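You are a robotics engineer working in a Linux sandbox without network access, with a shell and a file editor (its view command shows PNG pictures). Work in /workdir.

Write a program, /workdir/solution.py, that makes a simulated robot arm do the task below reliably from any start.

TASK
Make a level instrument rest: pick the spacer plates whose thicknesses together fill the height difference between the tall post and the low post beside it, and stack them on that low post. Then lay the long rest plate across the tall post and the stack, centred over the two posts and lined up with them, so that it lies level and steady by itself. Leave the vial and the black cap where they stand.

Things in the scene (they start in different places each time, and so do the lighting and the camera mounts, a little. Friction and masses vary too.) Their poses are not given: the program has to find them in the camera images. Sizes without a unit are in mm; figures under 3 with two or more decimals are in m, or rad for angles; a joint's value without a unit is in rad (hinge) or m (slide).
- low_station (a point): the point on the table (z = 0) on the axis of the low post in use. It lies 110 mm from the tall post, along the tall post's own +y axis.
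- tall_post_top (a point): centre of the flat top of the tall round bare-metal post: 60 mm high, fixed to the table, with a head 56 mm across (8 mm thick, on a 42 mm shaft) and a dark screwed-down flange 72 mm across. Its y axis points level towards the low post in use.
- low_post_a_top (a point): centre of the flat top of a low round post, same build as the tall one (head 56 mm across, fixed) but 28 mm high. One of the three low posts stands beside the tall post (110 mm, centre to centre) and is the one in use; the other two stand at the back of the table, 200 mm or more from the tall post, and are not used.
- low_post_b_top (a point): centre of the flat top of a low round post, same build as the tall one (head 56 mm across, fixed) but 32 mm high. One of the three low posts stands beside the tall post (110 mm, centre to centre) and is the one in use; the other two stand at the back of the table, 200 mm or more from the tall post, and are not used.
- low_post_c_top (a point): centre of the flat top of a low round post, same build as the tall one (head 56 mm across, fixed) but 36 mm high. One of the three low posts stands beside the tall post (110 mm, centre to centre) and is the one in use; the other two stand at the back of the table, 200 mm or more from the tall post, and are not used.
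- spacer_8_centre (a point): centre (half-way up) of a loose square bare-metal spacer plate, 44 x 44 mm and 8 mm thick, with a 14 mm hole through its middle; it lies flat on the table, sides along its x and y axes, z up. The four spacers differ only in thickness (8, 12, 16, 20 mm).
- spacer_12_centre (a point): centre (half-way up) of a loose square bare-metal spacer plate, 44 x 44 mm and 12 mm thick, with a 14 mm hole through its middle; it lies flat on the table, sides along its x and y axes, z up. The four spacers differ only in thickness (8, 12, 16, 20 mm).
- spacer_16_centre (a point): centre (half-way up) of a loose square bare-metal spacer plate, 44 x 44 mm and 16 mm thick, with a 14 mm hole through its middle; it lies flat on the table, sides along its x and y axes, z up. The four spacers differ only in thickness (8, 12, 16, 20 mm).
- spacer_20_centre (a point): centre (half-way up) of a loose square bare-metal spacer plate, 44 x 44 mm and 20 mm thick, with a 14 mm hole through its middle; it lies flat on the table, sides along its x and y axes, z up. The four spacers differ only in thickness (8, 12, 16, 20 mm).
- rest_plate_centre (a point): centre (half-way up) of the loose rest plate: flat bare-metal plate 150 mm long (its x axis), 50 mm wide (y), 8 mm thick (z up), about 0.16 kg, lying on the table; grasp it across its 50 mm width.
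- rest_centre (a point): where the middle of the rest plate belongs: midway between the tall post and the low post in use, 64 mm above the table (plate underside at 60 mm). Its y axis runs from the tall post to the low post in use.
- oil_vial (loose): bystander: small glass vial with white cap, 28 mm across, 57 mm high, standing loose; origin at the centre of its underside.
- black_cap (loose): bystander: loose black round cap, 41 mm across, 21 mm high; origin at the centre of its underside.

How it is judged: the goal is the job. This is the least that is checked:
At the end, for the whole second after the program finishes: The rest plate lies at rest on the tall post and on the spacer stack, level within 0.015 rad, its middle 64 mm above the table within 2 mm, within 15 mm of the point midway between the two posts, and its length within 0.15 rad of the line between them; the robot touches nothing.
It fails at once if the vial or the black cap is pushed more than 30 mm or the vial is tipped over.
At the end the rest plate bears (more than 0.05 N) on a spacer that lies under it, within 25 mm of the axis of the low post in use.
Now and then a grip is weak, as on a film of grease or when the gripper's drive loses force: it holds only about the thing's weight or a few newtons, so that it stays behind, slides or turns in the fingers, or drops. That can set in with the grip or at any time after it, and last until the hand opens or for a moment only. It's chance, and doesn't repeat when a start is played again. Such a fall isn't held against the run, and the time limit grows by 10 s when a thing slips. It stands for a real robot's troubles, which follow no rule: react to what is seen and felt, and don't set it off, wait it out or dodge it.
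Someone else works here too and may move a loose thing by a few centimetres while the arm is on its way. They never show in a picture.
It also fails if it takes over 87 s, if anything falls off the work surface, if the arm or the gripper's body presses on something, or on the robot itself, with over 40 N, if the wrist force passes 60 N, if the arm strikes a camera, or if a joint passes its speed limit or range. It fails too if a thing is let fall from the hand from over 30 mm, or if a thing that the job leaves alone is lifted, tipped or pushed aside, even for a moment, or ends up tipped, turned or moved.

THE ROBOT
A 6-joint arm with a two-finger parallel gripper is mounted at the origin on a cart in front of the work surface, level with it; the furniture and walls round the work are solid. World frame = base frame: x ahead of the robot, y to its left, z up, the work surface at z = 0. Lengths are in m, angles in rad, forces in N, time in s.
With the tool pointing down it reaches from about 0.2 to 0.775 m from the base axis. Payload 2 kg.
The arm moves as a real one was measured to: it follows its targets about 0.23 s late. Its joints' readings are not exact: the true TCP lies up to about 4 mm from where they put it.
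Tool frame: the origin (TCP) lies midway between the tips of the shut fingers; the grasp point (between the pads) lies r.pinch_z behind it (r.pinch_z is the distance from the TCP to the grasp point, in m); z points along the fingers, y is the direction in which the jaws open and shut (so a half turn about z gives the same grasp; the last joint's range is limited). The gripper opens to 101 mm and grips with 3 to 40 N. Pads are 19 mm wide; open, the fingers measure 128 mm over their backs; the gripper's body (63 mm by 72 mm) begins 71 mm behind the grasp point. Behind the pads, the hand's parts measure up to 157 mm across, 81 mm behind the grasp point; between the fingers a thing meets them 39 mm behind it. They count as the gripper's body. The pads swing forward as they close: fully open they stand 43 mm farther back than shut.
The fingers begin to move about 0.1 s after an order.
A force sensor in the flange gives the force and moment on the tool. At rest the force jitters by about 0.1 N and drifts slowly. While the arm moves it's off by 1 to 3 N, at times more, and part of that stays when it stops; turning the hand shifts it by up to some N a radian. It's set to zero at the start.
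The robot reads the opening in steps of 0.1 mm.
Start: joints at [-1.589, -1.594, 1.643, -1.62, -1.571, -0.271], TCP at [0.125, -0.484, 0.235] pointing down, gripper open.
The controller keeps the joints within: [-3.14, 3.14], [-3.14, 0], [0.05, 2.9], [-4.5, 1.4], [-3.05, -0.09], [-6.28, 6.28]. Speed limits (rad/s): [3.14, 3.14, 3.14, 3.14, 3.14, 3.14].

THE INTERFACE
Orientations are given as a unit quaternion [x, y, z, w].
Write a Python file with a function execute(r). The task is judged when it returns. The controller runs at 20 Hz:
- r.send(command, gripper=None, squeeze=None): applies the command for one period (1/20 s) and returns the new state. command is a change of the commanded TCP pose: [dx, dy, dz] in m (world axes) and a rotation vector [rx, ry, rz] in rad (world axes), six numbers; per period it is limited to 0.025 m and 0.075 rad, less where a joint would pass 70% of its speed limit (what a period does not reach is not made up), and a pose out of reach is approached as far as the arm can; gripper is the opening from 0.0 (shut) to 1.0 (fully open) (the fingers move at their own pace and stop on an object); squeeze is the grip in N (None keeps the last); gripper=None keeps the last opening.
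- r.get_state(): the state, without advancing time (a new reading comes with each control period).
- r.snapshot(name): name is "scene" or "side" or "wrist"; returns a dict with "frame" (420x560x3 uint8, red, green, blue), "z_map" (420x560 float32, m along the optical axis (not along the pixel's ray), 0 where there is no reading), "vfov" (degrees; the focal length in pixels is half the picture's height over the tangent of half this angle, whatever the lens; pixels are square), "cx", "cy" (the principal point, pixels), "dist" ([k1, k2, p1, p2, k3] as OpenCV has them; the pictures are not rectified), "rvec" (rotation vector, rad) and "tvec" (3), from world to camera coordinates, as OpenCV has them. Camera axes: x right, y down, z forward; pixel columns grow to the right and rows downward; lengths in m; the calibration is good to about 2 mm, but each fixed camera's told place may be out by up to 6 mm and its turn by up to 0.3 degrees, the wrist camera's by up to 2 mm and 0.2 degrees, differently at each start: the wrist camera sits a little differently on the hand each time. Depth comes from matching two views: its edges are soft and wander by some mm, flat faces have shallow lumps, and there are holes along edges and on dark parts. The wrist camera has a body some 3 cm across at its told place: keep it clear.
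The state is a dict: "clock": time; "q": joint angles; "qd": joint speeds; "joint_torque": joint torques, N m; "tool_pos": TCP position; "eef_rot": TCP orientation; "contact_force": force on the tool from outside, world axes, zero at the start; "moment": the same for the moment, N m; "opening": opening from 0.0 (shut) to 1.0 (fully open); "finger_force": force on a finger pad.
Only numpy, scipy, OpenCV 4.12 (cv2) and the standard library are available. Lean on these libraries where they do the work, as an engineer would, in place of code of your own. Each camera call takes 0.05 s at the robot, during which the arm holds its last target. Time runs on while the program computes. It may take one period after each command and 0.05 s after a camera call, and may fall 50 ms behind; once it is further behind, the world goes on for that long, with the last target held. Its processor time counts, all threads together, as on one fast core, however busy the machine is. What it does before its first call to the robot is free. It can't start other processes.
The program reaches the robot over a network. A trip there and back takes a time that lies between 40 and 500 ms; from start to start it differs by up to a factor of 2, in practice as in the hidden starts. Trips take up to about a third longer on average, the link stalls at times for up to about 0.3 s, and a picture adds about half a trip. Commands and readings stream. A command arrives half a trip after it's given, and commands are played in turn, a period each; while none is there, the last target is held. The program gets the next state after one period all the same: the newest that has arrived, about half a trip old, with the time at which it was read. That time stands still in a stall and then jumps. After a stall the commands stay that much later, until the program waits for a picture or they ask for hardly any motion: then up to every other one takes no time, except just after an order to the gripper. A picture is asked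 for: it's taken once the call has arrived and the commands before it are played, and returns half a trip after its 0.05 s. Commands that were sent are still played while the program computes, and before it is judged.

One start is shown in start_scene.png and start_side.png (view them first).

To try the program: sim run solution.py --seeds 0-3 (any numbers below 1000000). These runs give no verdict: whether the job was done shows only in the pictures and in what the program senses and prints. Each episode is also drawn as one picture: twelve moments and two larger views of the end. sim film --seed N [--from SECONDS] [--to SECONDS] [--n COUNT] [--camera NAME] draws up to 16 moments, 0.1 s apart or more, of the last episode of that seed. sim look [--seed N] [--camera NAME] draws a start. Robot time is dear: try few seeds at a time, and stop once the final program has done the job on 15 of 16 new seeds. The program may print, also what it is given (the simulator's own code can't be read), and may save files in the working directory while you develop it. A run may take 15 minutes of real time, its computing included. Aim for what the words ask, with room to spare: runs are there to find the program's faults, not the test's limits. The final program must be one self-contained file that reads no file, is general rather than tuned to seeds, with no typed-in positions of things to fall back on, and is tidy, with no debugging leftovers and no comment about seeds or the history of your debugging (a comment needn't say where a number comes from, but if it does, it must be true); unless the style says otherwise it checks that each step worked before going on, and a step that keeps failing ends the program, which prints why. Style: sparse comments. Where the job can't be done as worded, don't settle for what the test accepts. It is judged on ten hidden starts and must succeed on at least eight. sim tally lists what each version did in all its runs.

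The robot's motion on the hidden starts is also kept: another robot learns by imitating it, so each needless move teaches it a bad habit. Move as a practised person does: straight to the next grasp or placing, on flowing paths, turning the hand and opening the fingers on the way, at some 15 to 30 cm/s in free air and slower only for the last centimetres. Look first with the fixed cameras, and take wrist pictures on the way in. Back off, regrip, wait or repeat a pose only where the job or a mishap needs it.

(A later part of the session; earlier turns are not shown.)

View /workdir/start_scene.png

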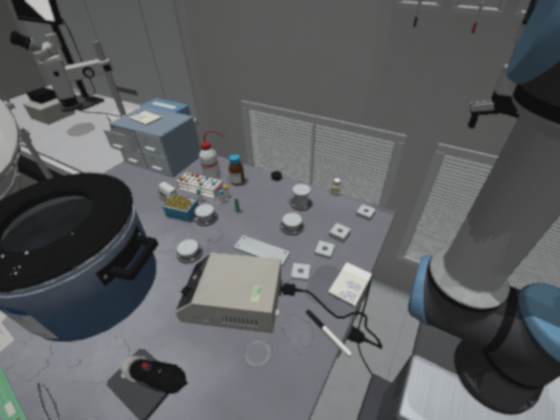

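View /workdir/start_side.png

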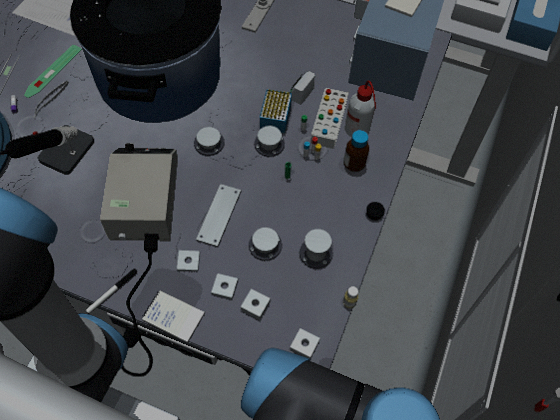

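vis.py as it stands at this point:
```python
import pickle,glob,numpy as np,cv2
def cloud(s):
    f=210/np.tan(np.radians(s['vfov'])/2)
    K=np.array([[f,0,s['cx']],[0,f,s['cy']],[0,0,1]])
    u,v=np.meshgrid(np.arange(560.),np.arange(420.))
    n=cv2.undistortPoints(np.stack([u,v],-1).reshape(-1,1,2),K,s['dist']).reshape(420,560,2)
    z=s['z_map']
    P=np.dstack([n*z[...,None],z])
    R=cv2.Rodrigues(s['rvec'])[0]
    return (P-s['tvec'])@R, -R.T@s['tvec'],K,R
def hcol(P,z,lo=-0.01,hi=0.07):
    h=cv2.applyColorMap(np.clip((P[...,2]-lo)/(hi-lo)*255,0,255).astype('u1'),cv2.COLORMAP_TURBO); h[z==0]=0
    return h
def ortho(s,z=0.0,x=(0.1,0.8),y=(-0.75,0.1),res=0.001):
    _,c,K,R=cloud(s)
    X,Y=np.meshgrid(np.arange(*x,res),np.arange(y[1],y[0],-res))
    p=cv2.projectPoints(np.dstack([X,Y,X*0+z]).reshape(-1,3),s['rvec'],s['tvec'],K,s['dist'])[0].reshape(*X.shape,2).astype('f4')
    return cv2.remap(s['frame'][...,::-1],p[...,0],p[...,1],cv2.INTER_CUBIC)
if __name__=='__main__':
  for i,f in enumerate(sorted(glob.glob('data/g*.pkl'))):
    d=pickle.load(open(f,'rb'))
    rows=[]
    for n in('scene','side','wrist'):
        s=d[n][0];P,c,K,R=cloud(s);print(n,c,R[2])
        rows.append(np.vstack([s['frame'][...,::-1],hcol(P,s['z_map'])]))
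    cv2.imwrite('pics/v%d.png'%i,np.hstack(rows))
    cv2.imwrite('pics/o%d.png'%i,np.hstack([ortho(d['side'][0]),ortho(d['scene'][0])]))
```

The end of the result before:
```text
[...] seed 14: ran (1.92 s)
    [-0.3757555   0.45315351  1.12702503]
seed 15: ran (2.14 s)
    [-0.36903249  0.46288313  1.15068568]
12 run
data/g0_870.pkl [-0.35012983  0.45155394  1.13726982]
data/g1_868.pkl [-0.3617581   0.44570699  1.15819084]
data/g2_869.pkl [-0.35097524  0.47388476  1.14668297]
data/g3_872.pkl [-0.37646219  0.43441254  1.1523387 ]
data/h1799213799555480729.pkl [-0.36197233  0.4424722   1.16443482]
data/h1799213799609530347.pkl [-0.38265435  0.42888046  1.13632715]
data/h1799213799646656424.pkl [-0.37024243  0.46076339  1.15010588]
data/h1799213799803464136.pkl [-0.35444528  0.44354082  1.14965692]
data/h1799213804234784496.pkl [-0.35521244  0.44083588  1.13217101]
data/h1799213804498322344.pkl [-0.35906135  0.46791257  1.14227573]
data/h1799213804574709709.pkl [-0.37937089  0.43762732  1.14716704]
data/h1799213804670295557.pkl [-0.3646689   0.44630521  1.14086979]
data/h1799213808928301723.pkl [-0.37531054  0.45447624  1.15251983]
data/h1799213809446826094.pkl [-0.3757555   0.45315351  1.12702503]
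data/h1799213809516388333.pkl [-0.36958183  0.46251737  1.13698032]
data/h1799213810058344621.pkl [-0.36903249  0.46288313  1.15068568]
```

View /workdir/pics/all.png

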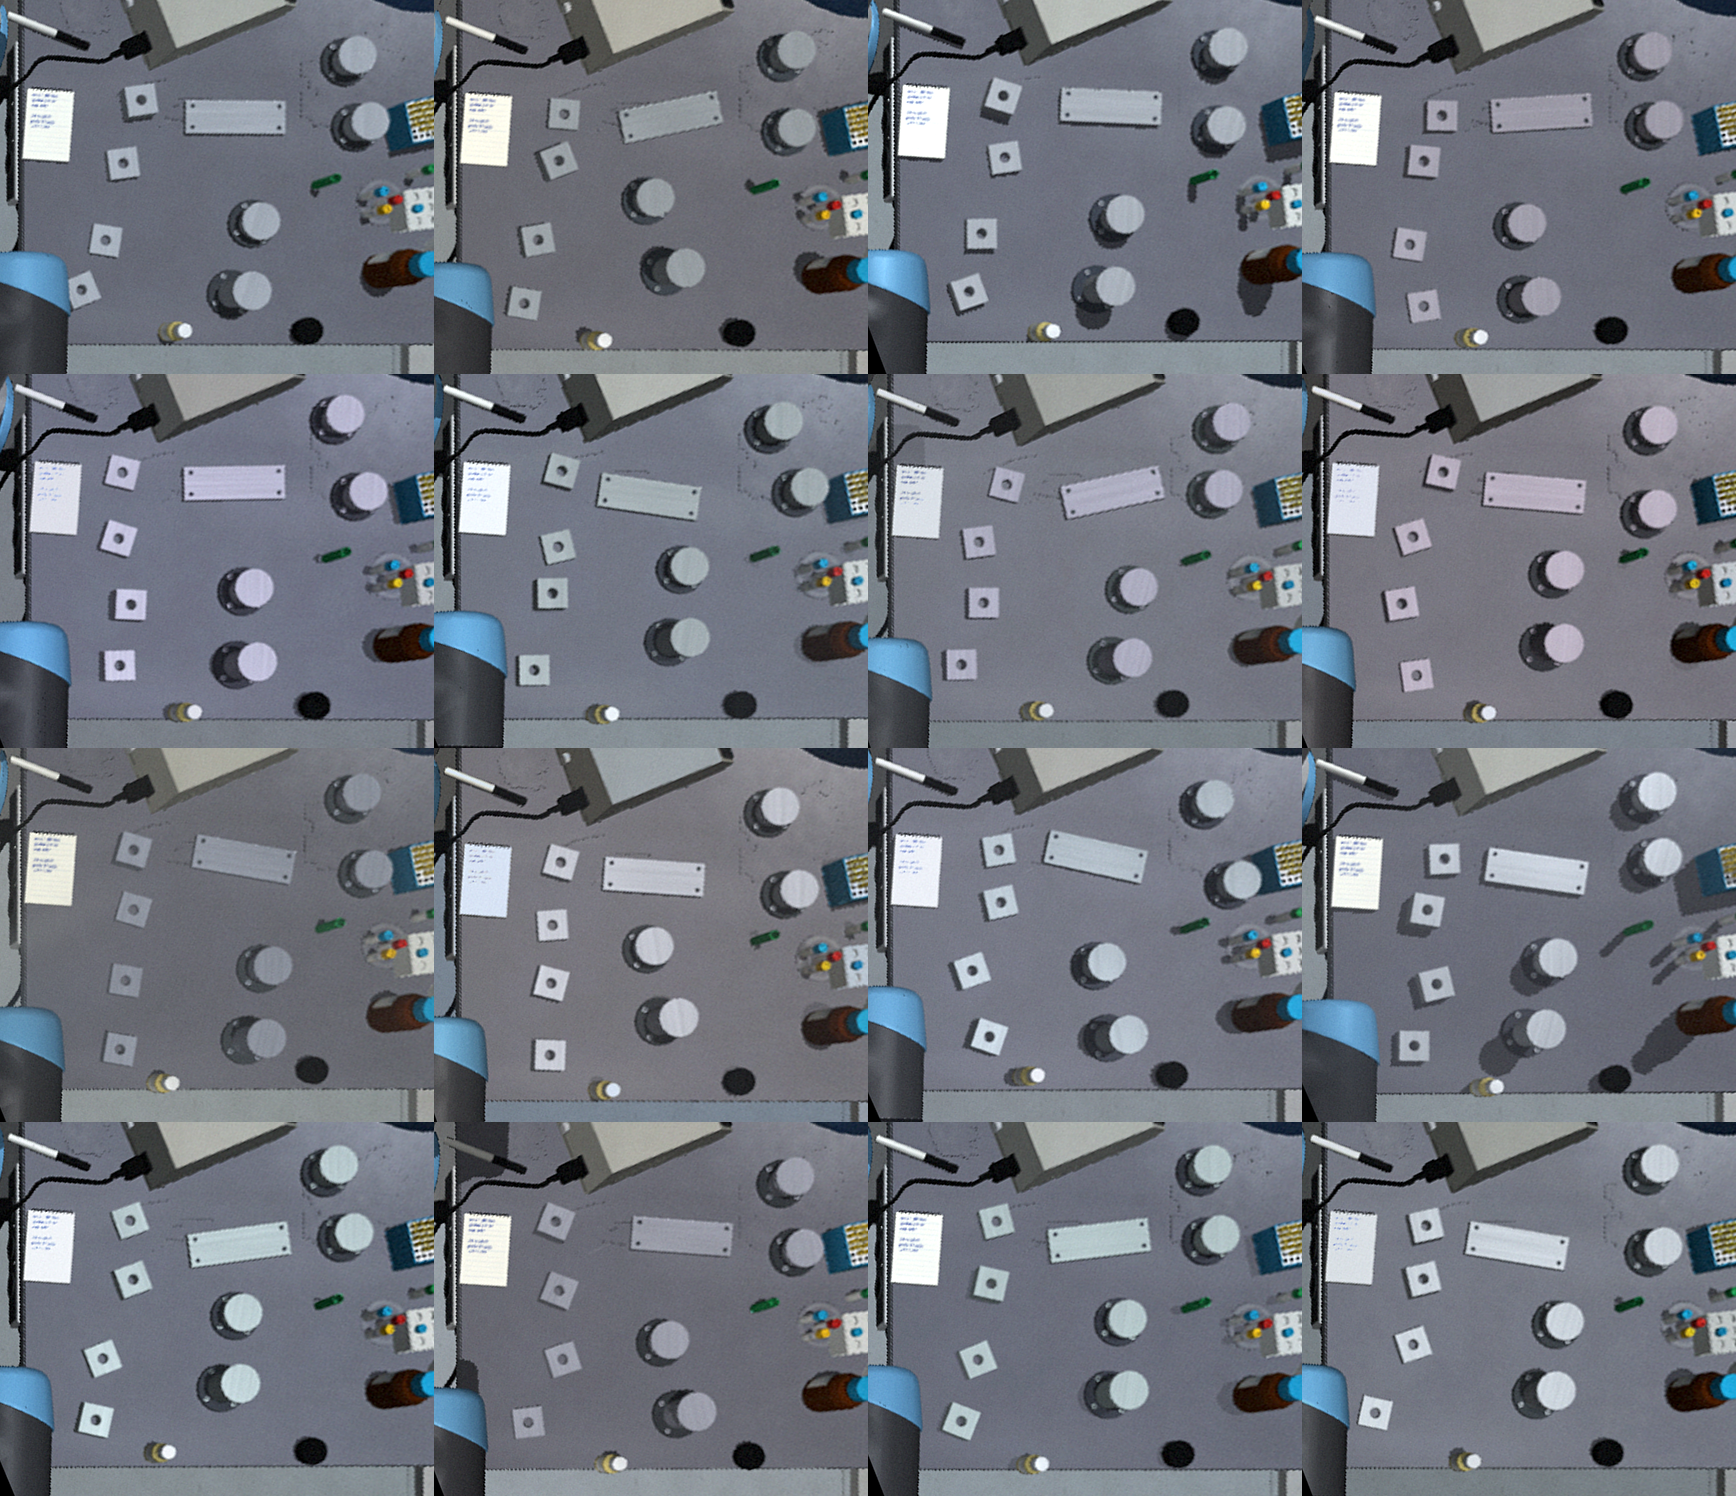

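```bash
cd /workdir; cat > ex1.py <<'E'
import pickle, os, time, numpy as np
from scipy.spatial.transform import Rotation as Ro
def execute(r):
    s=r.get_state(); P=s['tool_pos'].copy(); M=Ro.from_quat(s['eef_rot']).as_matrix(); Y=[np.arctan2(M[1,0],M[0,0])]
    log=[];pics=[]
    def step(p,y,g=None,sq=None):
        s=r.send(np.r_[p-P,0,0,y-Y[0]],g,sq); P[:]=p;Y[0]=y; log.append((P.copy(),y,g,s)); return s
    def go(p,y,g=None,v=0.2):
        p=np.array(p);p0=P.copy();y0=Y[0]
        n=int(max(np.linalg.norm(p-p0)/v*1.5,abs(y-y0)*1.5/1.2,0.3)*20)
        for i in range(1,n+1):
            t=i/n;t=t*t*(3-2*t); step(p0+(p-p0)*t,y0+(y-y0)*t,g)
    def wait(n,g=None):
        for i in range(n): s=step(P.copy(),Y[0],g)
        return s
    def pic(tag):
        pics.append((tag,r.snapshot('wrist'),r.get_state(),P.copy(),len(log)))
    h=-np.pi/2
    go([.45,-.27,.235],h);pic('mov');wait(6);pic('still')
    go([.41,-.25,.10],h,.7);pic('mov');wait(6);pic('still')
    go([.60,-.2,.12],h);wait(10);pic('post')
    go([.60,-.05,.10],0);wait(10);pic('plate')
    go([.50,-.15,.03],0)
    for g in (0.435,0.0,0.7):
        wait(25,g);pic('g%.2f'%g)
        z0={0.435:-0.001,0.0:0.005,0.7:-0.010}[g]
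        go([.5,-.15,z0+.002],0);s=wait(14);f0=s['contact_force'][2]
        for i in range(160):
            s=step(P+[0,0,-0.00015],0)
            if s['contact_force'][2]-f0>3:break
        print(g,'touch',P,s['tool_pos'],s['opening'],s['contact_force'])
        s=wait(14);print('   ',s['tool_pos'],s['contact_force'],s['opening']);pic('touch')
        go([.5,-.15,.02],0)
    pickle.dump((log,pics),open('/workdir/data/ex1.pkl','wb'))
E
sim run ex1.py --seeds 0; cat > v3.py <<'E'
from vis import *
log,pics=pickle.load(open('data/ex1.pkl','rb'))
ims=[]
for t,s,st,P,i in pics:
    C,c,K,R=cloud(s);print(t,c,st['tool_pos'],P,st['clock'],log[i-1][3]['clock'])
    ims.append(np.vstack([s['frame'][...,::-1],hcol(C,s['z_map'],-.005,.04)]))
cv2.imwrite('pics/e1.png',np.hstack(ims[:3]));cv2.imwrite('pics/e2.png',np.hstack(ims[3:6]));cv2.imwrite('pics/e3.png',np.hstack(ims[7:12:2]))
E
python3 v3.py
```

View /workdir/pics/e1.png

View /workdir/pics/e2.png

View /workdir/pics/e3.png

```text
seed 0: ran (33.59 s)
  peaks (forces smoothed over 0.04 s; joint_speed as a share of its limit): {'wrist_N': 44.45, 'joint_speed': 0.32}
  printed:
    0.435 touch [ 0.5    -0.15   -0.0071] [ 0.50001286 -0.15001847 -0.00566735] 0.4349206349206349 [-7.23582433 -2.13404586  4.49612355]
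        [ 0.50010233 -0.15011473 -0.00594741] [-19.31316364   3.92102221  30.10263749] 0.4362797619047619
    0.0 touch [ 0.5     -0.15    -0.00095] [ 5.00010710e-01 -1.50026541e-01  3.57040264e-04] 0.0 [-7.8480522  -1.67636722  6.32883384]
        [ 5.00086656e-01 -1.50124011e-01  1.63386193e-04] [-18.31255327   3.21126212  28.40398576] 0.0013591269841269841
    0.7 touch [ 0.5    -0.15   -0.0173] [ 0.50001616 -0.15001809 -0.01538814] 0.6999503968253967 [-7.21419708 -0.95568799  5.00349816]
        [ 0.50013756 -0.1501219  -0.0158239 ] [-22.95897045   6.40407754  39.15254443] 0.7026686507936508
seed 0 drawn, picture: /workdir/pics/film_17_0.png
1 run
mov [ 0.43413375 -0.35513325  0.40808542] [ 0.44752496 -0.27167581  0.23499597] [ 0.45  -0.27   0.235] 3.1417 2.8083
still [ 0.44069133 -0.35034812  0.40802873] [ 0.44999005 -0.27000226  0.23499815] [ 0.45  -0.27   0.235] 3.7583 3.4417
mov [ 0.40649778 -0.33341705  0.29125134] [ 0.41245841 -0.2512962   0.10787261] [ 0.41 -0.25  0.1 ] 5.1083 4.8
still [ 0.40076875 -0.33034266  0.27315279] [ 0.41001217 -0.25000809  0.10004161] [ 0.41 -0.25  0.1 ] 5.725 5.425
post [ 0.59047205 -0.28039398  0.29299383] [ 0.59991843 -0.20002691  0.11998493] [ 0.6  -0.2   0.12] 8.0 7.6833
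plate [ 0.68031188 -0.05949107  0.27304582] [ 0.59999919 -0.05003558  0.10000607] [ 0.6  -0.05  0.1 ] 10.8083 10.4583
g0.43 [ 0.58032281 -0.15927282  0.20302988] [ 0.49999714 -0.14999471  0.02999477] [ 0.5  -0.15  0.03] 13.5333 13.2083
touch [ 0.5802987  -0.15921277  0.16715177] [ 0.50011013 -0.15011241 -0.00594258] [ 0.5    -0.15   -0.0071] 18.2583 17.925
g0.00 [ 0.58032124 -0.15927232  0.19302977] [ 0.5000047  -0.14999936  0.02000124] [ 0.5  -0.15  0.02] 20.1333 19.8
touch [ 0.58028883 -0.15922245  0.17325871] [ 5.00085483e-01 -1.50127987e-01  1.60903596e-04] [ 0.5     -0.15    -0.00095] 24.8083 24.4833
g0.70 [ 0.58031987 -0.1592714   0.19303019] [ 0.50000129 -0.14999726  0.02000004] [ 0.5  -0.15  0.02] 26.6833 26.3583
touch [ 0.58029905 -0.15919022  0.15728288] [ 0.50013939 -0.15012772 -0.01583565] [ 0.5    -0.15   -0.0173] 31.8083 31.475
```

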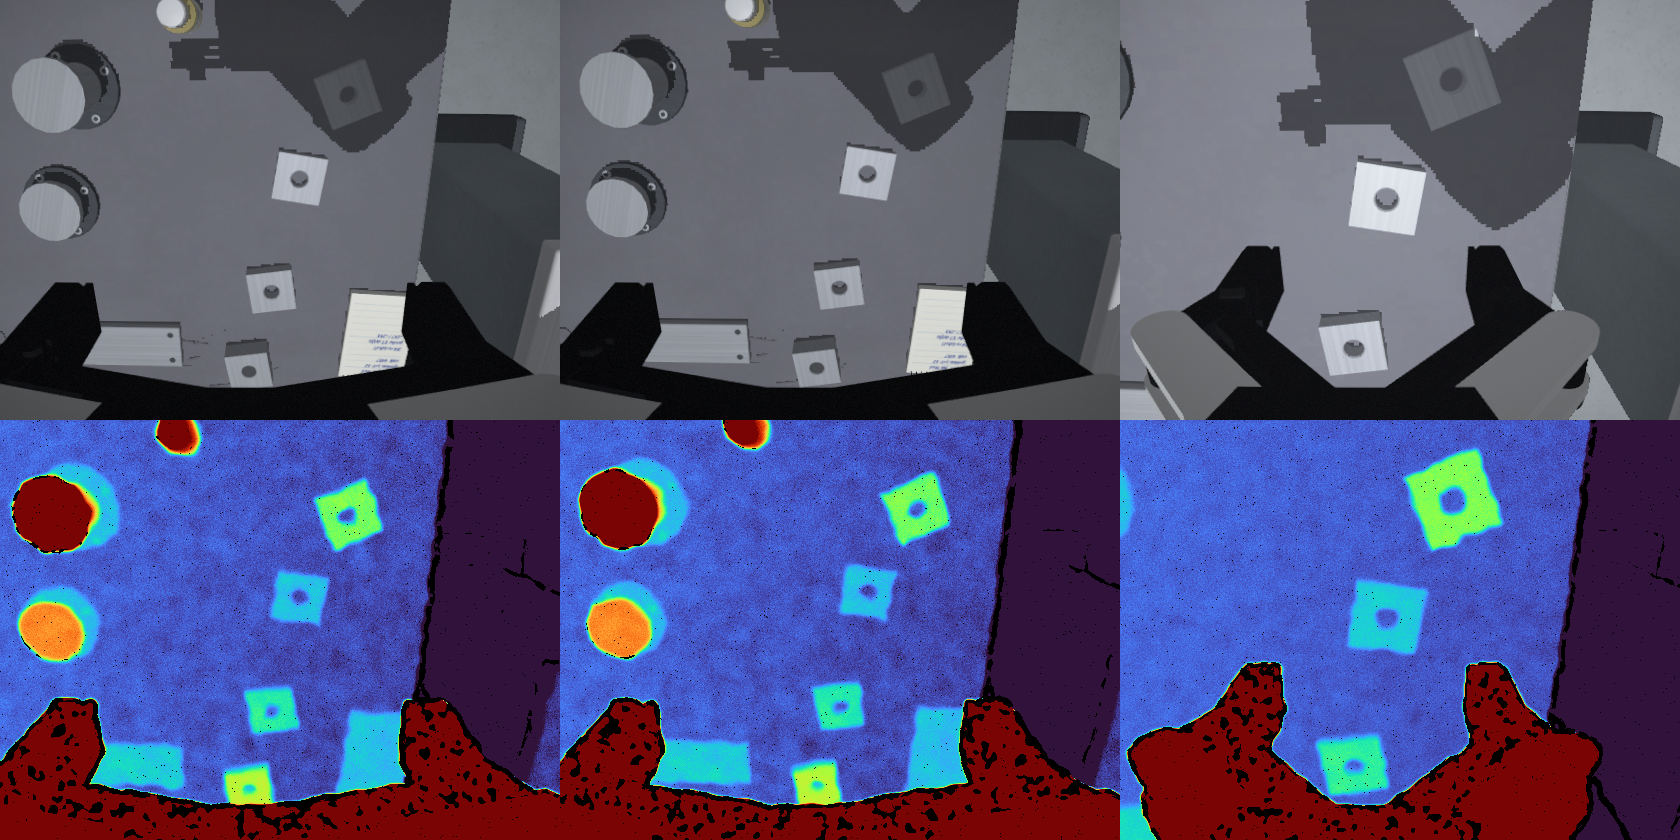

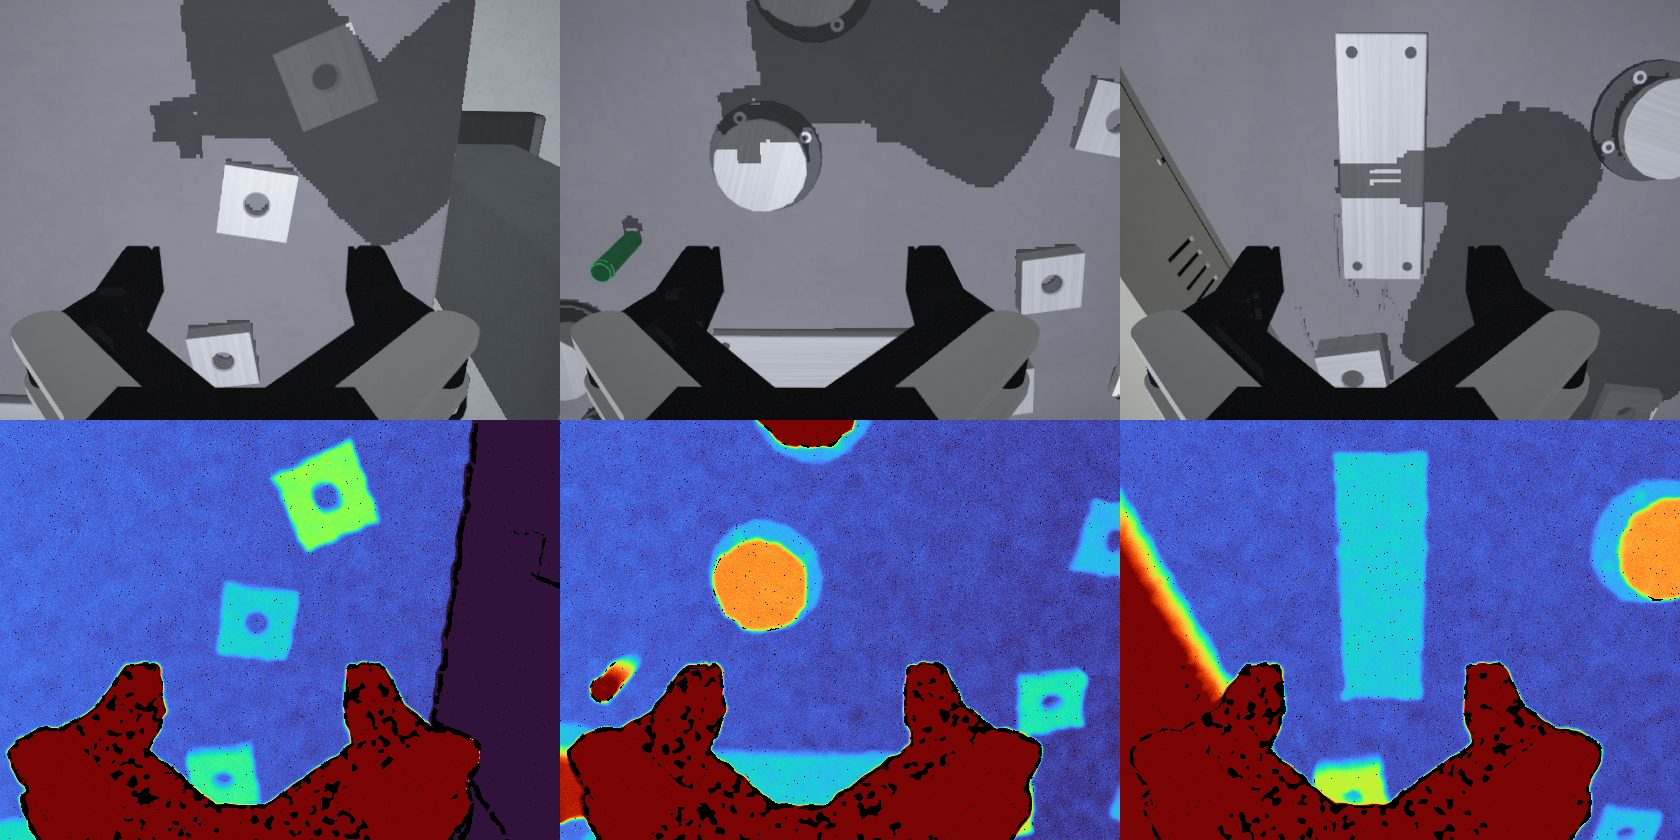

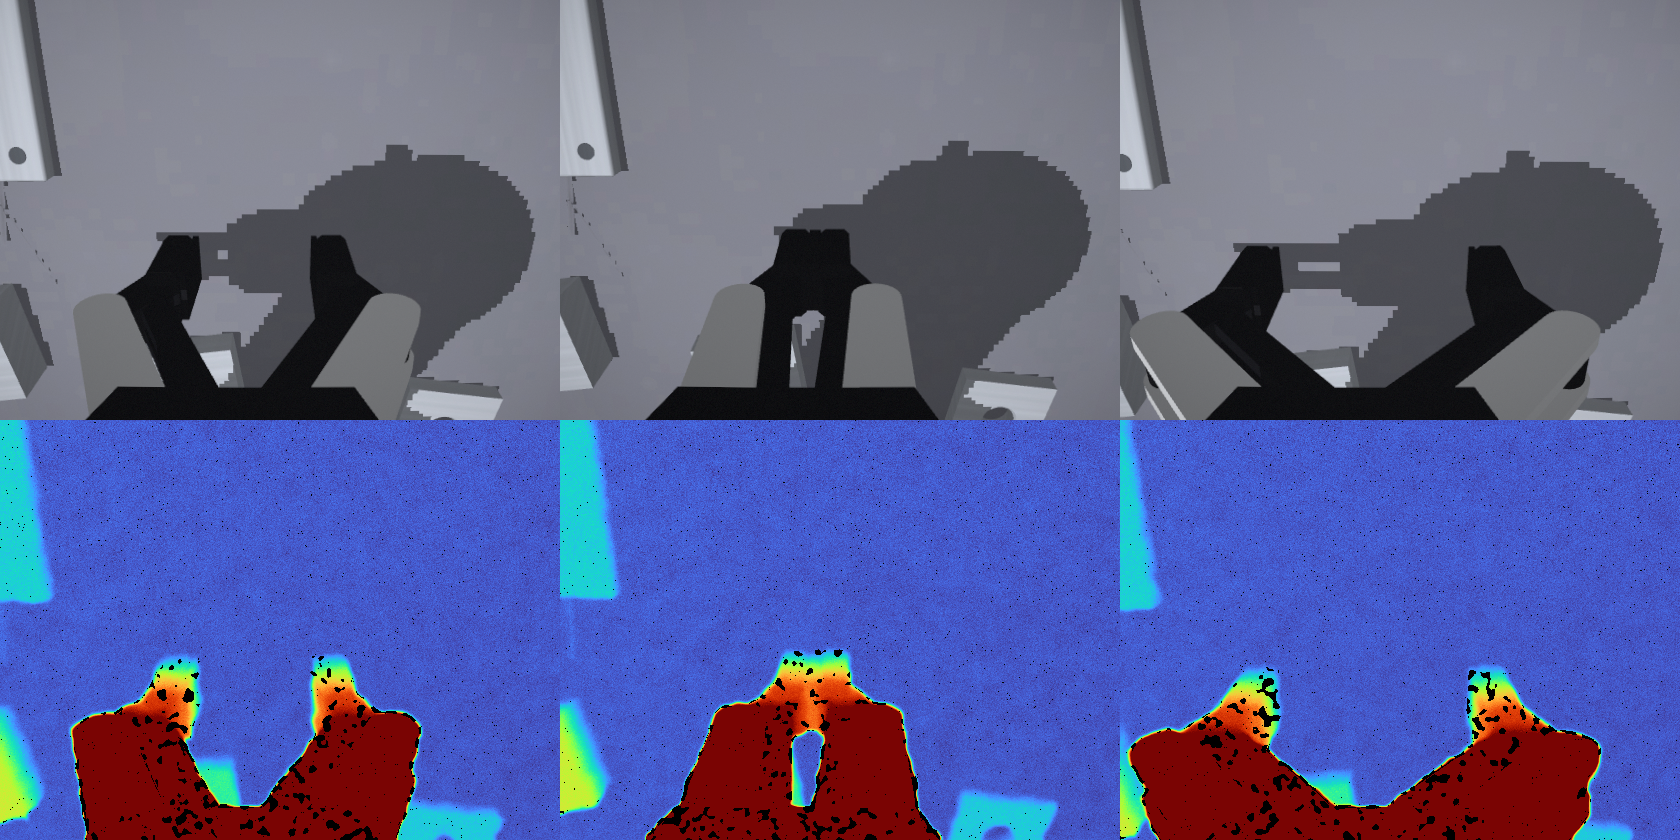

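```bash
cd /workdir; cat > v4.py <<'E'
from vis import *
np.set_printoptions(precision=4,suppress=True,linewidth=200)
log,pics=pickle.load(open('data/ex1.pkl','rb'))
for t,s,st,P,i in pics:
    C,c,K,R=cloud(s)
    m=(abs(C[...,2])<.004)&(s['z_map']>0)
    Q=C[m];A=np.c_[Q[:,:2]-P[:2],np.ones(len(Q))];w=np.linalg.lstsq(A,Q[:,2],rcond=None)[0]
    print(t,w*1000,np.std(A@w-Q[:,2])*1000)
for k,(P,y,g,s) in enumerate(log[:215:2]):
    print(2*k,round(s['clock'],2),P,s['tool_pos']-P,s['contact_force'].round(2),round(s['opening'],3))
for k,(P,y,g,s) in enumerate(log[215:300]):
    print(k,round(s['clock'],2),P[2].round(4),s['tool_pos'][2].round(4),s['contact_force'].round(2),round(s['opening'],3),g,s['finger_force'])
d=pickle.load(open('data/g0_870.pkl','rb'))
for n in('side','scene'):
    C=cloud(d[n][0])[0]
    m=(C[...,0]>.45)&(C[...,0]<.7)&(C[...,1]>0.03)&(C[...,1]<.15)&(d[n][0]['z_map']>0)
    print(np.percentile(C[m][:,2],[50,80,95]))
E
python3 v4.py
```

```text
mov [ 5.5181 -0.8105 -0.7807] 1.0281518747132357
still [ 5.4305 -0.6266 -0.829 ] 1.0263998042566869
mov [ 5.2229 -0.7124 -0.4148] 0.84119945630657
still [ 5.1523 -0.8569 -0.2748] 0.8101050554314561
post [ 5.8673 -0.1267 -0.7894] 0.9188223621134423
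plate [ 1.474   1.9781 -0.6459] 0.9021910523310854
g0.43 [ 0.3906  1.8433 -0.3113] 0.7634221377521481
touch [ 0.3673  2.2442 -0.4058] 0.7425041599807839
g0.00 [ 0.2849  1.7838 -0.3045] 0.7505636816440014
touch [ 0.5048  2.1528 -0.4188] 0.7314971838277642
g0.70 [ 0.5329  2.0469 -0.3063] 0.7427000290994175
touch [ 0.551   2.3067 -0.4498] 0.7222940537274444
0 0.0 [ 0.1253 -0.4839  0.235 ] [-0.0003 -0.0002 -0.    ] [0. 0. 0.] 1.0
2 0.07 [ 0.1276 -0.4824  0.235 ] [-0.0025 -0.0017 -0.    ] [ 0.01  0.18 -0.15] 1.0
4 0.16 [ 0.1319 -0.4796  0.235 ] [-0.0068 -0.0045 -0.    ] [-0.19  0.14 -0.2 ] 1.0
6 0.27 [ 0.1381 -0.4755  0.235 ] [-0.0128 -0.0084 -0.    ] [-0.13 -0.35 -0.15] 1.0
8 0.37 [ 0.1461 -0.4702  0.235 ] [-0.0196 -0.0129 -0.    ] [-0.72  0.08  0.22] 1.0
10 0.47 [ 0.1557 -0.4639  0.235 ] [-0.0265 -0.0175 -0.    ] [-0.74 -0.34 -0.16] 1.0
12 0.57 [ 0.1667 -0.4567  0.235 ] [-0.033  -0.0218 -0.    ] [-0.51  0.27 -1.32] 1.0
14 0.67 [ 0.179  -0.4485  0.235 ] [-0.0391 -0.0258 -0.    ] [-0.72  0.31  0.49] 1.0
16 0.76 [ 0.1924 -0.4397  0.235 ] [-0.0453 -0.03   -0.    ] [-2.02 -1.09  0.82] 1.0
18 0.86 [ 0.2068 -0.4302  0.235 ] [-0.0506 -0.0335 -0.    ] [ 0.19 -1.78 -0.06] 1.0
20 0.97 [ 0.222  -0.4202  0.235 ] [-0.0543 -0.0361 -0.    ] [-1.49 -1.08 -1.02] 1.0
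22 1.06 [ 0.2378 -0.4098  0.235 ] [-0.0591 -0.0394  0.    ] [-0.57  0.59 -0.14] 1.0
24 1.17 [ 0.2541 -0.3991  0.235 ] [-0.0611 -0.0408  0.    ] [ 0.25 -0.33 -0.85] 1.0
26 1.27 [ 0.2708 -0.3881  0.235 ] [-0.0636 -0.0425  0.    ] [-0.55  0.12 -0.24] 1.0
28 1.37 [ 0.2875 -0.3771  0.235 ] [-0.0653 -0.0437  0.    ] [-0.38  2.07 -0.92] 1.0
30 1.47 [ 0.3043 -0.366   0.235 ] [-0.0664 -0.0445  0.    ] [ 0.22 -0.26 -0.4 ] 1.0
32 1.57 [ 0.3209 -0.355   0.235 ] [-0.0669 -0.0449  0.    ] [-0.76 -0.14 -0.07] 1.0
34 1.67 [ 0.3372 -0.3443  0.235 ] [-0.0667 -0.0448  0.    ] [ 0.99 -0.88  0.01] 1.0
36 1.77 [ 0.3531 -0.3339  0.235 ] [-0.0659 -0.0443  0.    ] [-0.12  1.59 -1.1 ] 1.0
38 1.87 [ 0.3682 -0.3239  0.235 ] [-0.0645 -0.0434  0.    ] [ 1.09 -0.45  0.01] 1.0
40 1.96 [ 0.3826 -0.3144  0.235 ] [-0.0638 -0.0429 -0.    ] [ 1.56 -1.41 -0.33] 1.0
42 2.07 [ 0.396  -0.3056  0.235 ] [-0.0597 -0.0402  0.    ] [ 0.81 -1.14 -0.72] 1.0
44 2.16 [ 0.4083 -0.2974  0.235 ] [-0.0576 -0.0388  0.    ] [-0.34  0.05 -0.66] 1.0
46 2.27 [ 0.4194 -0.2902  0.235 ] [-0.0523 -0.0352  0.    ] [0.39 0.35 0.8 ] 1.0
48 2.36 [ 0.429  -0.2839  0.235 ] [-0.0488 -0.0328  0.0001] [ 0.11  0.19 -0.64] 1.0
50 2.47 [ 0.4369 -0.2786  0.235 ] [-0.0423 -0.0285  0.0001] [ 0.86  0.19 -0.  ] 1.0
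52 2.56 [ 0.4432 -0.2745  0.235 ] [-0.0373 -0.0251  0.0001] [ 0.79 -0.28  0.59] 1.0
54 2.66 [ 0.4475 -0.2717  0.235 ] [-0.0306 -0.0206  0.0001] [ 1.07 -0.2  -0.16] 1.0
56 2.77 [ 0.4497 -0.2702  0.235 ] [-0.0225 -0.0151  0.    ] [ 2.04  1.21 -1.19] 1.0
58 3.18 [ 0.45  -0.27   0.235] [-0.0018 -0.0012 -0.    ] [ 1.   -0.75 -0.52] 1.0
60 3.29 [ 0.45  -0.27   0.235] [-0.0007 -0.0005 -0.    ] [ 0.82 -0.45 -0.15] 1.0
62 3.39 [ 0.45  -0.27   0.235] [-0.0003 -0.0002 -0.    ] [ 0.87 -0.56  0.16] 1.0
64 3.81 [ 0.4497 -0.2699  0.2341] [ 0.0003 -0.0001  0.0009] [ 0.47 -0.52 -0.48] 1.0
66 3.91 [ 0.4478 -0.2689  0.2275] [ 0.0022 -0.0011  0.0075] [ 0.8  -0.22 -0.27] 1.0
68 4.01 [ 0.4443 -0.2671  0.2157] [ 0.0057 -0.0029  0.0193] [ 0.84 -0.2  -0.1 ] 1.0
70 4.11 [ 0.4396 -0.2648  0.2   ] [ 0.0102 -0.0052  0.0343] [ 1.14 -0.42  0.51] 0.957
72 4.2 [ 0.4343 -0.2621  0.1819] [ 0.0147 -0.0074  0.0494] [ 1.68 -0.79  1.19] 0.877
74 4.31 [ 0.4286 -0.2593  0.1627] [ 0.0181 -0.0092  0.0607] [ 1.54 -0.31 -0.07] 0.748
76 4.4 [ 0.423  -0.2565  0.1438] [ 0.0207 -0.0105  0.069 ] [0.28 0.15 0.74] 0.7
78 4.51 [ 0.4179 -0.254   0.1268] [ 0.0212 -0.0108  0.0704] [ 1.76 -0.37 -0.13] 0.7
80 4.61 [ 0.4138 -0.2519  0.1128] [ 0.0205 -0.0105  0.0678] [1.57 0.15 0.57] 0.7
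82 4.71 [ 0.411  -0.2505  0.1034] [ 0.0181 -0.0093  0.0594] [ 0.75 -1.44  0.87] 0.7
84 4.8 [ 0.41 -0.25  0.1 ] [ 0.0143 -0.0075  0.0466] [ 0.72 -0.86 -0.74] 0.7
86 5.22 [ 0.41 -0.25  0.1 ] [ 0.0009 -0.0005  0.0031] [ 1.58 -0.81  0.08] 0.7
88 5.32 [ 0.41 -0.25  0.1 ] [ 0.0005 -0.0002  0.0014] [ 1.3  -0.41 -0.4 ] 0.7
90 5.42 [ 0.41 -0.25  0.1 ] [ 0.0002 -0.0001  0.0006] [ 1.15 -0.33  0.04] 0.7
92 5.83 [ 0.4126 -0.2493  0.1003] [-0.0026 -0.0007 -0.0003] [ 1.26 -0.32  0.04] 0.7
94 5.93 [ 0.4198 -0.2474  0.101 ] [-0.0098 -0.0026 -0.001 ] [ 1.33 -0.03 -0.03] 0.7
96 6.03 [ 0.431  -0.2445  0.1022] [-0.0209 -0.0055 -0.0022] [ 1.24 -0.21  0.31] 0.7
98 6.13 [ 0.4454 -0.2407  0.1037] [-0.0339 -0.0089 -0.0036] [ 0.33 -0.53 -0.1 ] 0.7
100 6.23 [ 0.4622 -0.2363  0.1055] [-0.0465 -0.0123 -0.0049] [-0.21 -1.    0.12] 0.7
102 6.33 [ 0.4807 -0.2314  0.1074] [-0.0573 -0.0152 -0.006 ] [-0.34 -1.05  0.68] 0.7
104 6.43 [ 0.5001 -0.2263  0.1095] [-0.0657 -0.0176 -0.0068] [-0.37 -0.6  -0.62] 0.7
106 6.53 [ 0.5197 -0.2211  0.1115] [-0.0727 -0.0196 -0.0074] [-0.42 -1.78 -0.46] 0.7
108 6.63 [ 0.5387 -0.2161  0.1136] [-0.0742 -0.0201 -0.0075] [ 0.31 -0.41 -0.2 ] 0.7
110 6.72 [ 0.5565 -0.2115  0.1154] [-0.0756 -0.0206 -0.0076] [ 1.76 -0.7   0.76] 0.7
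112 6.83 [ 0.5721 -0.2073  0.1171] [-0.0716 -0.0196 -0.0072] [ 1.39 -1.13  0.54] 0.7
114 6.93 [ 0.585  -0.2039  0.1184] [-0.066  -0.0182 -0.0066] [ 0.79 -0.12  1.05] 0.7
116 7.03 [ 0.5943 -0.2015  0.1194] [-0.0571 -0.0158 -0.0056] [ 1.9  -1.69  0.4 ] 0.7
118 7.12 [ 0.5993 -0.2002  0.1199] [-0.0464 -0.013  -0.0045] [0.38 0.16 1.32] 0.7
120 7.22 [ 0.6  -0.2   0.12] [-0.0317 -0.009  -0.0031] [ 1.29  0.04 -0.12] 0.7
122 7.33 [ 0.6  -0.2   0.12] [-0.0191 -0.0055 -0.0018] [ 2.13  0.11 -0.  ] 0.7
124 7.42 [ 0.6  -0.2   0.12] [-0.01   -0.0029 -0.001 ] [ 0.56  0.25 -0.05] 0.7
126 7.53 [ 0.6  -0.2   0.12] [-0.0043 -0.0013 -0.0004] [ 1.44  0.27 -0.13] 0.7
128 7.62 [ 0.6  -0.2   0.12] [-0.0022 -0.0006 -0.0002] [ 1.1  -0.09 -0.19] 0.7
130 8.06 [ 0.6    -0.1997  0.12  ] [-0.     -0.0003  0.    ] [ 1.23 -0.15 -0.37] 0.7
132 8.16 [ 0.6    -0.1975  0.1197] [-0.     -0.0025  0.0003] [ 1.14 -0.21 -0.13] 0.7
134 8.25 [ 0.6    -0.1932  0.1191] [-0.     -0.0068  0.0009] [ 1.16 -0.33  0.14] 0.7
136 8.36 [ 0.6    -0.1872  0.1183] [-0.     -0.0126  0.0017] [ 0.95 -1.    0.  ] 0.7
138 8.46 [ 0.6    -0.1797  0.1173] [ 0.     -0.019   0.0025] [ 0.69 -0.39  0.24] 0.7
140 8.56 [ 0.6    -0.1709  0.1161] [ 0.     -0.0253  0.0034] [ 0.93 -1.    0.09] 0.7
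142 8.66 [ 0.6    -0.1611  0.1148] [ 0.     -0.0309  0.0041] [ 0.74 -2.32 -1.02] 0.7
144 8.75 [ 0.6    -0.1505  0.1134] [-0.     -0.0362  0.0048] [ 1.67 -0.15  0.26] 0.7
146 8.85 [ 0.6    -0.1393  0.1119] [ 0.0001 -0.0402  0.0054] [-0.98  0.16 -1.12] 0.7
148 8.96 [ 0.6    -0.1279  0.1104] [ 0.0001 -0.0425  0.0057] [-0.87 -1.72 -0.1 ] 0.7
150 9.04 [ 0.6    -0.1164  0.1088] [ 0.0001 -0.0461  0.0061] [-1.43 -0.82  1.16] 0.7
152 9.14 [ 0.6    -0.105   0.1073] [ 0.0002 -0.0472  0.0063] [-0.48 -0.3   1.03] 0.7
154 9.25 [ 0.6    -0.0941  0.1059] [ 0.0002 -0.0463  0.0062] [-1.8  -0.43  0.34] 0.7
156 9.36 [ 0.6    -0.0839  0.1045] [ 0.0002 -0.0444  0.0059] [-2.32  0.54  0.19] 0.7
158 9.45 [ 0.6    -0.0745  0.1033] [ 0.0002 -0.0434  0.0058] [-2.83 -0.43  1.15] 0.7
160 9.56 [ 0.6    -0.0663  0.1022] [ 0.0002 -0.0395  0.0053] [-2.91 -0.96 -0.29] 0.7
162 9.66 [ 0.6    -0.0596  0.1013] [ 0.0002 -0.0355  0.0048] [-2.99 -2.26  0.84] 0.7
164 9.74 [ 0.6    -0.0544  0.1006] [ 0.0002 -0.0329  0.0044] [-4.58 -1.54 -0.02] 0.7
166 9.85 [ 0.6    -0.0511  0.1002] [ 0.0001 -0.0268  0.0036] [-4.99 -1.75  0.82] 0.7
168 9.96 [ 0.6  -0.05  0.1 ] [ 0.0001 -0.0193  0.0026] [-6.21 -1.99 -0.99] 0.7
170 10.06 [ 0.6  -0.05  0.1 ] [ 0.0001 -0.0125  0.0017] [-4.82 -0.75  0.09] 0.7
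172 10.15 [ 0.6  -0.05  0.1 ] [ 0.0001 -0.0075  0.001 ] [-5.31 -1.38 -0.85] 0.7
174 10.24 [ 0.6  -0.05  0.1 ] [ 0.     -0.004   0.0005] [-6.58 -1.9   0.51] 0.7
176 10.36 [ 0.6  -0.05  0.1 ] [ 0.     -0.0016  0.0002] [-5.62 -3.52  0.06] 0.7
178 10.46 [ 0.6  -0.05  0.1 ] [ 0.     -0.0007  0.0001] [-5.58 -2.81 -0.14] 0.7
180 10.91 [ 0.5979 -0.0521  0.0985] [0.0021 0.0021 0.0015] [-5.3  -2.95  0.14] 0.7
182 11.0 [ 0.592  -0.058   0.0944] [0.008  0.008  0.0056] [-5.37 -2.87 -0.12] 0.7
184 11.11 [ 0.5831 -0.0669  0.0882] [0.0168 0.0167 0.0117] [-5.8  -2.95  0.03] 0.7
186 11.2 [ 0.5721 -0.0779  0.0805] [0.0268 0.0268 0.0187] [-5.87 -2.05 -0.2 ] 0.7
188 11.31 [ 0.5597 -0.0903  0.0718] [0.0357 0.0356 0.025 ] [-5.5  -3.01  0.46] 0.7
190 11.41 [ 0.5467 -0.1033  0.0627] [0.0427 0.0424 0.0298] [-4.52 -3.62 -1.01] 0.7
192 11.51 [ 0.534  -0.116   0.0538] [0.047  0.0465 0.0327] [-5.02 -2.44 -1.32] 0.7
194 11.61 [ 0.5222 -0.1278  0.0455] [0.0484 0.0476 0.0336] [-6.23 -3.13  0.42] 0.7
196 11.71 [ 0.5121 -0.1379  0.0385] [0.0467 0.0457 0.0324] [-5.72 -3.14  0.77] 0.7
198 11.81 [ 0.5047 -0.1453  0.0333] [0.0419 0.0408 0.029 ] [-6.26 -3.23  0.64] 0.7
200 11.91 [ 0.5006 -0.1494  0.0304] [0.0339 0.0328 0.0234] [-4.48 -2.96  1.03] 0.7
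202 12.01 [ 0.5  -0.15  0.03] [0.0233 0.0224 0.016 ] [-5.83 -3.73 -1.18] 0.7
204 12.09 [ 0.5  -0.15  0.03] [0.0153 0.0146 0.0105] [-4.79 -2.52 -0.36] 0.7
206 12.21 [ 0.5  -0.15  0.03] [0.0071 0.0067 0.0048] [-5.91 -3.66  0.49] 0.7
208 12.31 [ 0.5  -0.15  0.03] [0.0033 0.0031 0.0022] [-5.65 -2.72 -0.22] 0.618
210 12.41 [ 0.5  -0.15  0.03] [0.0015 0.0013 0.001 ] [-6.23 -2.27 -0.41] 0.493
212 12.51 [ 0.5  -0.15  0.03] [0.0006 0.0006 0.0004] [-5.35 -1.99 -0.17] 0.435
214 12.61 [ 0.5  -0.15  0.03] [0.0003 0.0002 0.0002] [-5.34 -2.36  0.19] 0.435
0 12.66 0.03 0.0301 [-4.92 -2.3   0.52] 0.435 0.435 0.0
1 12.7 0.03 0.0301 [-5.16 -2.44  0.03] 0.435 0.435 0.0
2 12.75 0.03 0.03 [-5.54 -2.55  0.32] 0.435 0.435 0.0
3 12.8 0.03 0.03 [-5.29 -2.19  0.27] 0.435 0.435 0.0
4 12.86 0.03 0.03 [-5.31 -2.44 -0.05] 0.435 0.435 0.0
5 12.91 0.03 0.03 [-5.27 -2.55  0.09] 0.435 0.435 0.0
6 12.96 0.03 0.03 [-5.05 -2.4   0.28] 0.435 0.435 0.0
7 13.0 0.03 0.03 [-5.12 -2.47 -0.  ] 0.435 0.435 0.0
8 13.06 0.03 0.03 [-5.19 -2.48 -0.06] 0.435 0.435 0.0
9 13.11 0.03 0.03 [-5.1  -2.33 -0.02] 0.435 0.435 0.0
10 13.16 0.03 0.03 [-5.28 -2.56  0.18] 0.435 0.435 0.0
11 13.21 0.03 0.03 [-5.14 -2.44  0.17] 0.435 0.435 0.0
12 13.58 0.0279 0.03 [-5.2  -2.26  0.27] 0.435 None 0.0
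13 13.63 0.0225 0.03 [-5.18 -2.34  0.32] 0.435 None 0.0
14 13.68 0.0155 0.03 [-5.03 -2.17  0.22] 0.435 None 0.0
15 13.72 0.0085 0.03 [-5.62 -2.65  0.19] 0.435 None 0.0
16 13.78 0.0031 0.03 [-5.26 -2.2   0.44] 0.435 None 0.0
17 13.82 0.001 0.0298 [-5.6  -2.51  0.61] 0.435 None 0.0
18 13.88 0.001 0.0288 [-5.98 -2.24  0.86] 0.435 None 0.0
19 13.93 0.001 0.0265 [-6.08 -3.39  1.14] 0.435 None 0.0
20 13.98 0.001 0.0223 [-6.35 -2.74  2.31] 0.435 None 0.0
21 14.03 0.001 0.0186 [-6.58 -3.2   0.35] 0.435 None 0.0
22 14.07 0.001 0.0141 [-5.3  -2.19  1.07] 0.435 None 0.0
23 14.13 0.001 0.0096 [-5.8  -2.51 -0.29] 0.435 None 0.0
24 14.18 0.001 0.0069 [-5.85 -2.47  0.39] 0.435 None 0.0
25 14.22 0.001 0.0053 [-5.5  -2.27 -0.08] 0.435 None 0.0
26 14.28 0.001 0.0036 [-5.75 -2.72  0.05] 0.435 None 0.0
27 14.33 0.001 0.0027 [-5.68 -2.71  0.36] 0.435 None 0.0
28 14.38 0.001 0.0021 [-5.69 -3.15  0.07] 0.435 None 0.0
29 14.43 0.001 0.0017 [-5.6  -3.15 -0.37] 0.435 None 0.0
30 14.48 0.001 0.0015 [-5.73 -2.81  0.32] 0.435 None 0.0
31 14.53 0.001 0.0013 [-5.31 -2.82  0.59] 0.435 None 0.0
32 14.58 0.0009 0.0012 [-5.53 -2.65 -0.05] 0.435 None 0.0
33 14.63 0.0007 0.0011 [-5.75 -3.26  0.18] 0.435 None 0.0
34 14.68 0.0006 0.0011 [-5.64 -2.93  0.11] 0.435 None 0.0
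35 14.73 0.0004 0.0011 [-5.54 -2.9   0.32] 0.435 None 0.0
36 14.78 0.0003 0.001 [-5.82 -2.84  0.32] 0.435 None 0.0
37 14.83 0.0001 0.001 [-6.02 -2.97  0.14] 0.435 None 0.0
38 14.88 -0.0 0.001 [-5.9  -3.05  0.06] 0.435 None 0.0
39 14.93 -0.0002 0.0009 [-5.46 -3.07  0.06] 0.435 None 0.0
40 14.97 -0.0003 0.0008 [-5.72 -2.79  0.18] 0.435 None 0.0
41 15.03 -0.0005 0.0007 [-5.64 -3.07  0.28] 0.435 None 0.0
42 15.08 -0.0006 0.0005 [-5.98 -2.51  0.35] 0.435 None 0.0
43 15.13 -0.0008 0.0004 [-5.93 -2.74  0.39] 0.435 None 0.0
44 15.18 -0.0009 0.0003 [-5.83 -2.8   0.55] 0.435 None 0.0
45 15.23 -0.0011 0.0001 [-5.57 -3.34  0.22] 0.435 None 0.0
46 15.28 -0.0012 -0.0 [-5.59 -2.8   0.35] 0.435 None 0.0
47 15.33 -0.0014 -0.0002 [-5.75 -2.8   0.21] 0.435 None 0.0
48 15.38 -0.0015 -0.0003 [-5.61 -3.04  0.28] 0.435 None 0.0
49 15.43 -0.0017 -0.0005 [-5.49 -3.02  0.46] 0.435 None 0.0
50 15.48 -0.0018 -0.0006 [-6.15 -2.83  0.45] 0.435 None 0.0
51 15.53 -0.002 -0.0008 [-6.05 -3.05  0.05] 0.435 None 0.0
52 15.57 -0.0021 -0.0009 [-5.64 -3.02  0.25] 0.435 None 0.0
53 15.62 -0.0023 -0.0011 [-5.28 -2.71  0.21] 0.435 None 0.0
54 15.68 -0.0024 -0.0012 [-5.09 -2.89  0.17] 0.435 None 0.0
55 15.73 -0.0026 -0.0014 [-5.34 -2.73  0.34] 0.435 None 0.0
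56 15.77 -0.0027 -0.0015 [-5.43 -3.03  0.45] 0.435 None 0.0
57 15.83 -0.0029 -0.0017 [-5.5  -2.57  0.34] 0.435 None 0.0
58 15.88 -0.003 -0.0018 [-5.38 -2.84  0.07] 0.435 None 0.0
59 15.93 -0.0032 -0.002 [-5.4  -2.55  0.33] 0.435 None 0.0
60 15.98 -0.0033 -0.0021 [-5.53 -2.42  0.15] 0.435 None 0.0
61 16.02 -0.0035 -0.0023 [-5.46 -2.99  0.37] 0.435 None 0.0
62 16.08 -0.0036 -0.0024 [-5.51 -2.97  0.11] 0.435 None 0.0
63 16.13 -0.0038 -0.0026 [-5.77 -2.7   0.22] 0.435 None 0.0
64 16.18 -0.0039 -0.0027 [-5.85 -2.8   0.29] 0.435 None 0.0
65 16.23 -0.0041 -0.0029 [-5.62 -2.53  0.13] 0.435 None 0.0
66 16.28 -0.0042 -0.003 [-5.93 -2.61  0.06] 0.435 None 0.0
67 16.33 -0.0044 -0.0032 [-5.83 -2.75  0.44] 0.435 None 0.0
68 16.38 -0.0045 -0.0033 [-6.11 -3.02  0.12] 0.435 None 0.0
69 16.4 -0.0047 -0.0034 [-6.2  -2.91  0.32] 0.435 None 0.0
70 16.48 -0.0048 -0.0036 [-5.52 -2.87  0.18] 0.435 None 0.0
71 16.52 -0.005 -0.0038 [-5.75 -2.36  0.49] 0.435 None 0.0
72 16.58 -0.0051 -0.0039 [-5.67 -2.6   0.32] 0.435 None 0.0
73 16.62 -0.0053 -0.004 [-5.65 -2.57  0.16] 0.435 None 0.0
74 16.68 -0.0054 -0.0042 [-5.99 -2.42  0.04] 0.435 None 0.0
75 16.73 -0.0056 -0.0043 [-5.67 -2.3  -0.02] 0.435 None 0.0
76 16.78 -0.0057 -0.0044 [-5.83 -2.68  0.23] 0.435 None 0.0
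77 16.83 -0.0059 -0.0046 [-5.73 -2.46  0.03] 0.435 None 0.0
78 16.88 -0.006 -0.0047 [-5.31 -2.74  0.31] 0.435 None 0.0
79 16.93 -0.0062 -0.0048 [-5.32 -2.87  0.31] 0.435 None 0.0
80 16.98 -0.0063 -0.005 [-5.3  -2.62  0.53] 0.435 None 0.0
81 17.03 -0.0065 -0.0051 [-5.67 -2.86  0.54] 0.435 None 0.0
82 17.08 -0.0066 -0.0053 [-5.46 -2.79  0.67] 0.435 None 0.0
83 17.12 -0.0068 -0.0054 [-5.61 -2.76  0.62] 0.435 None 0.0
84 17.18 -0.0069 -0.0056 [-5.8  -2.74  0.33] 0.435 None 0.0
[0.0953 0.1004 0.1039]
[0.1012 0.1028 0.1042]
```

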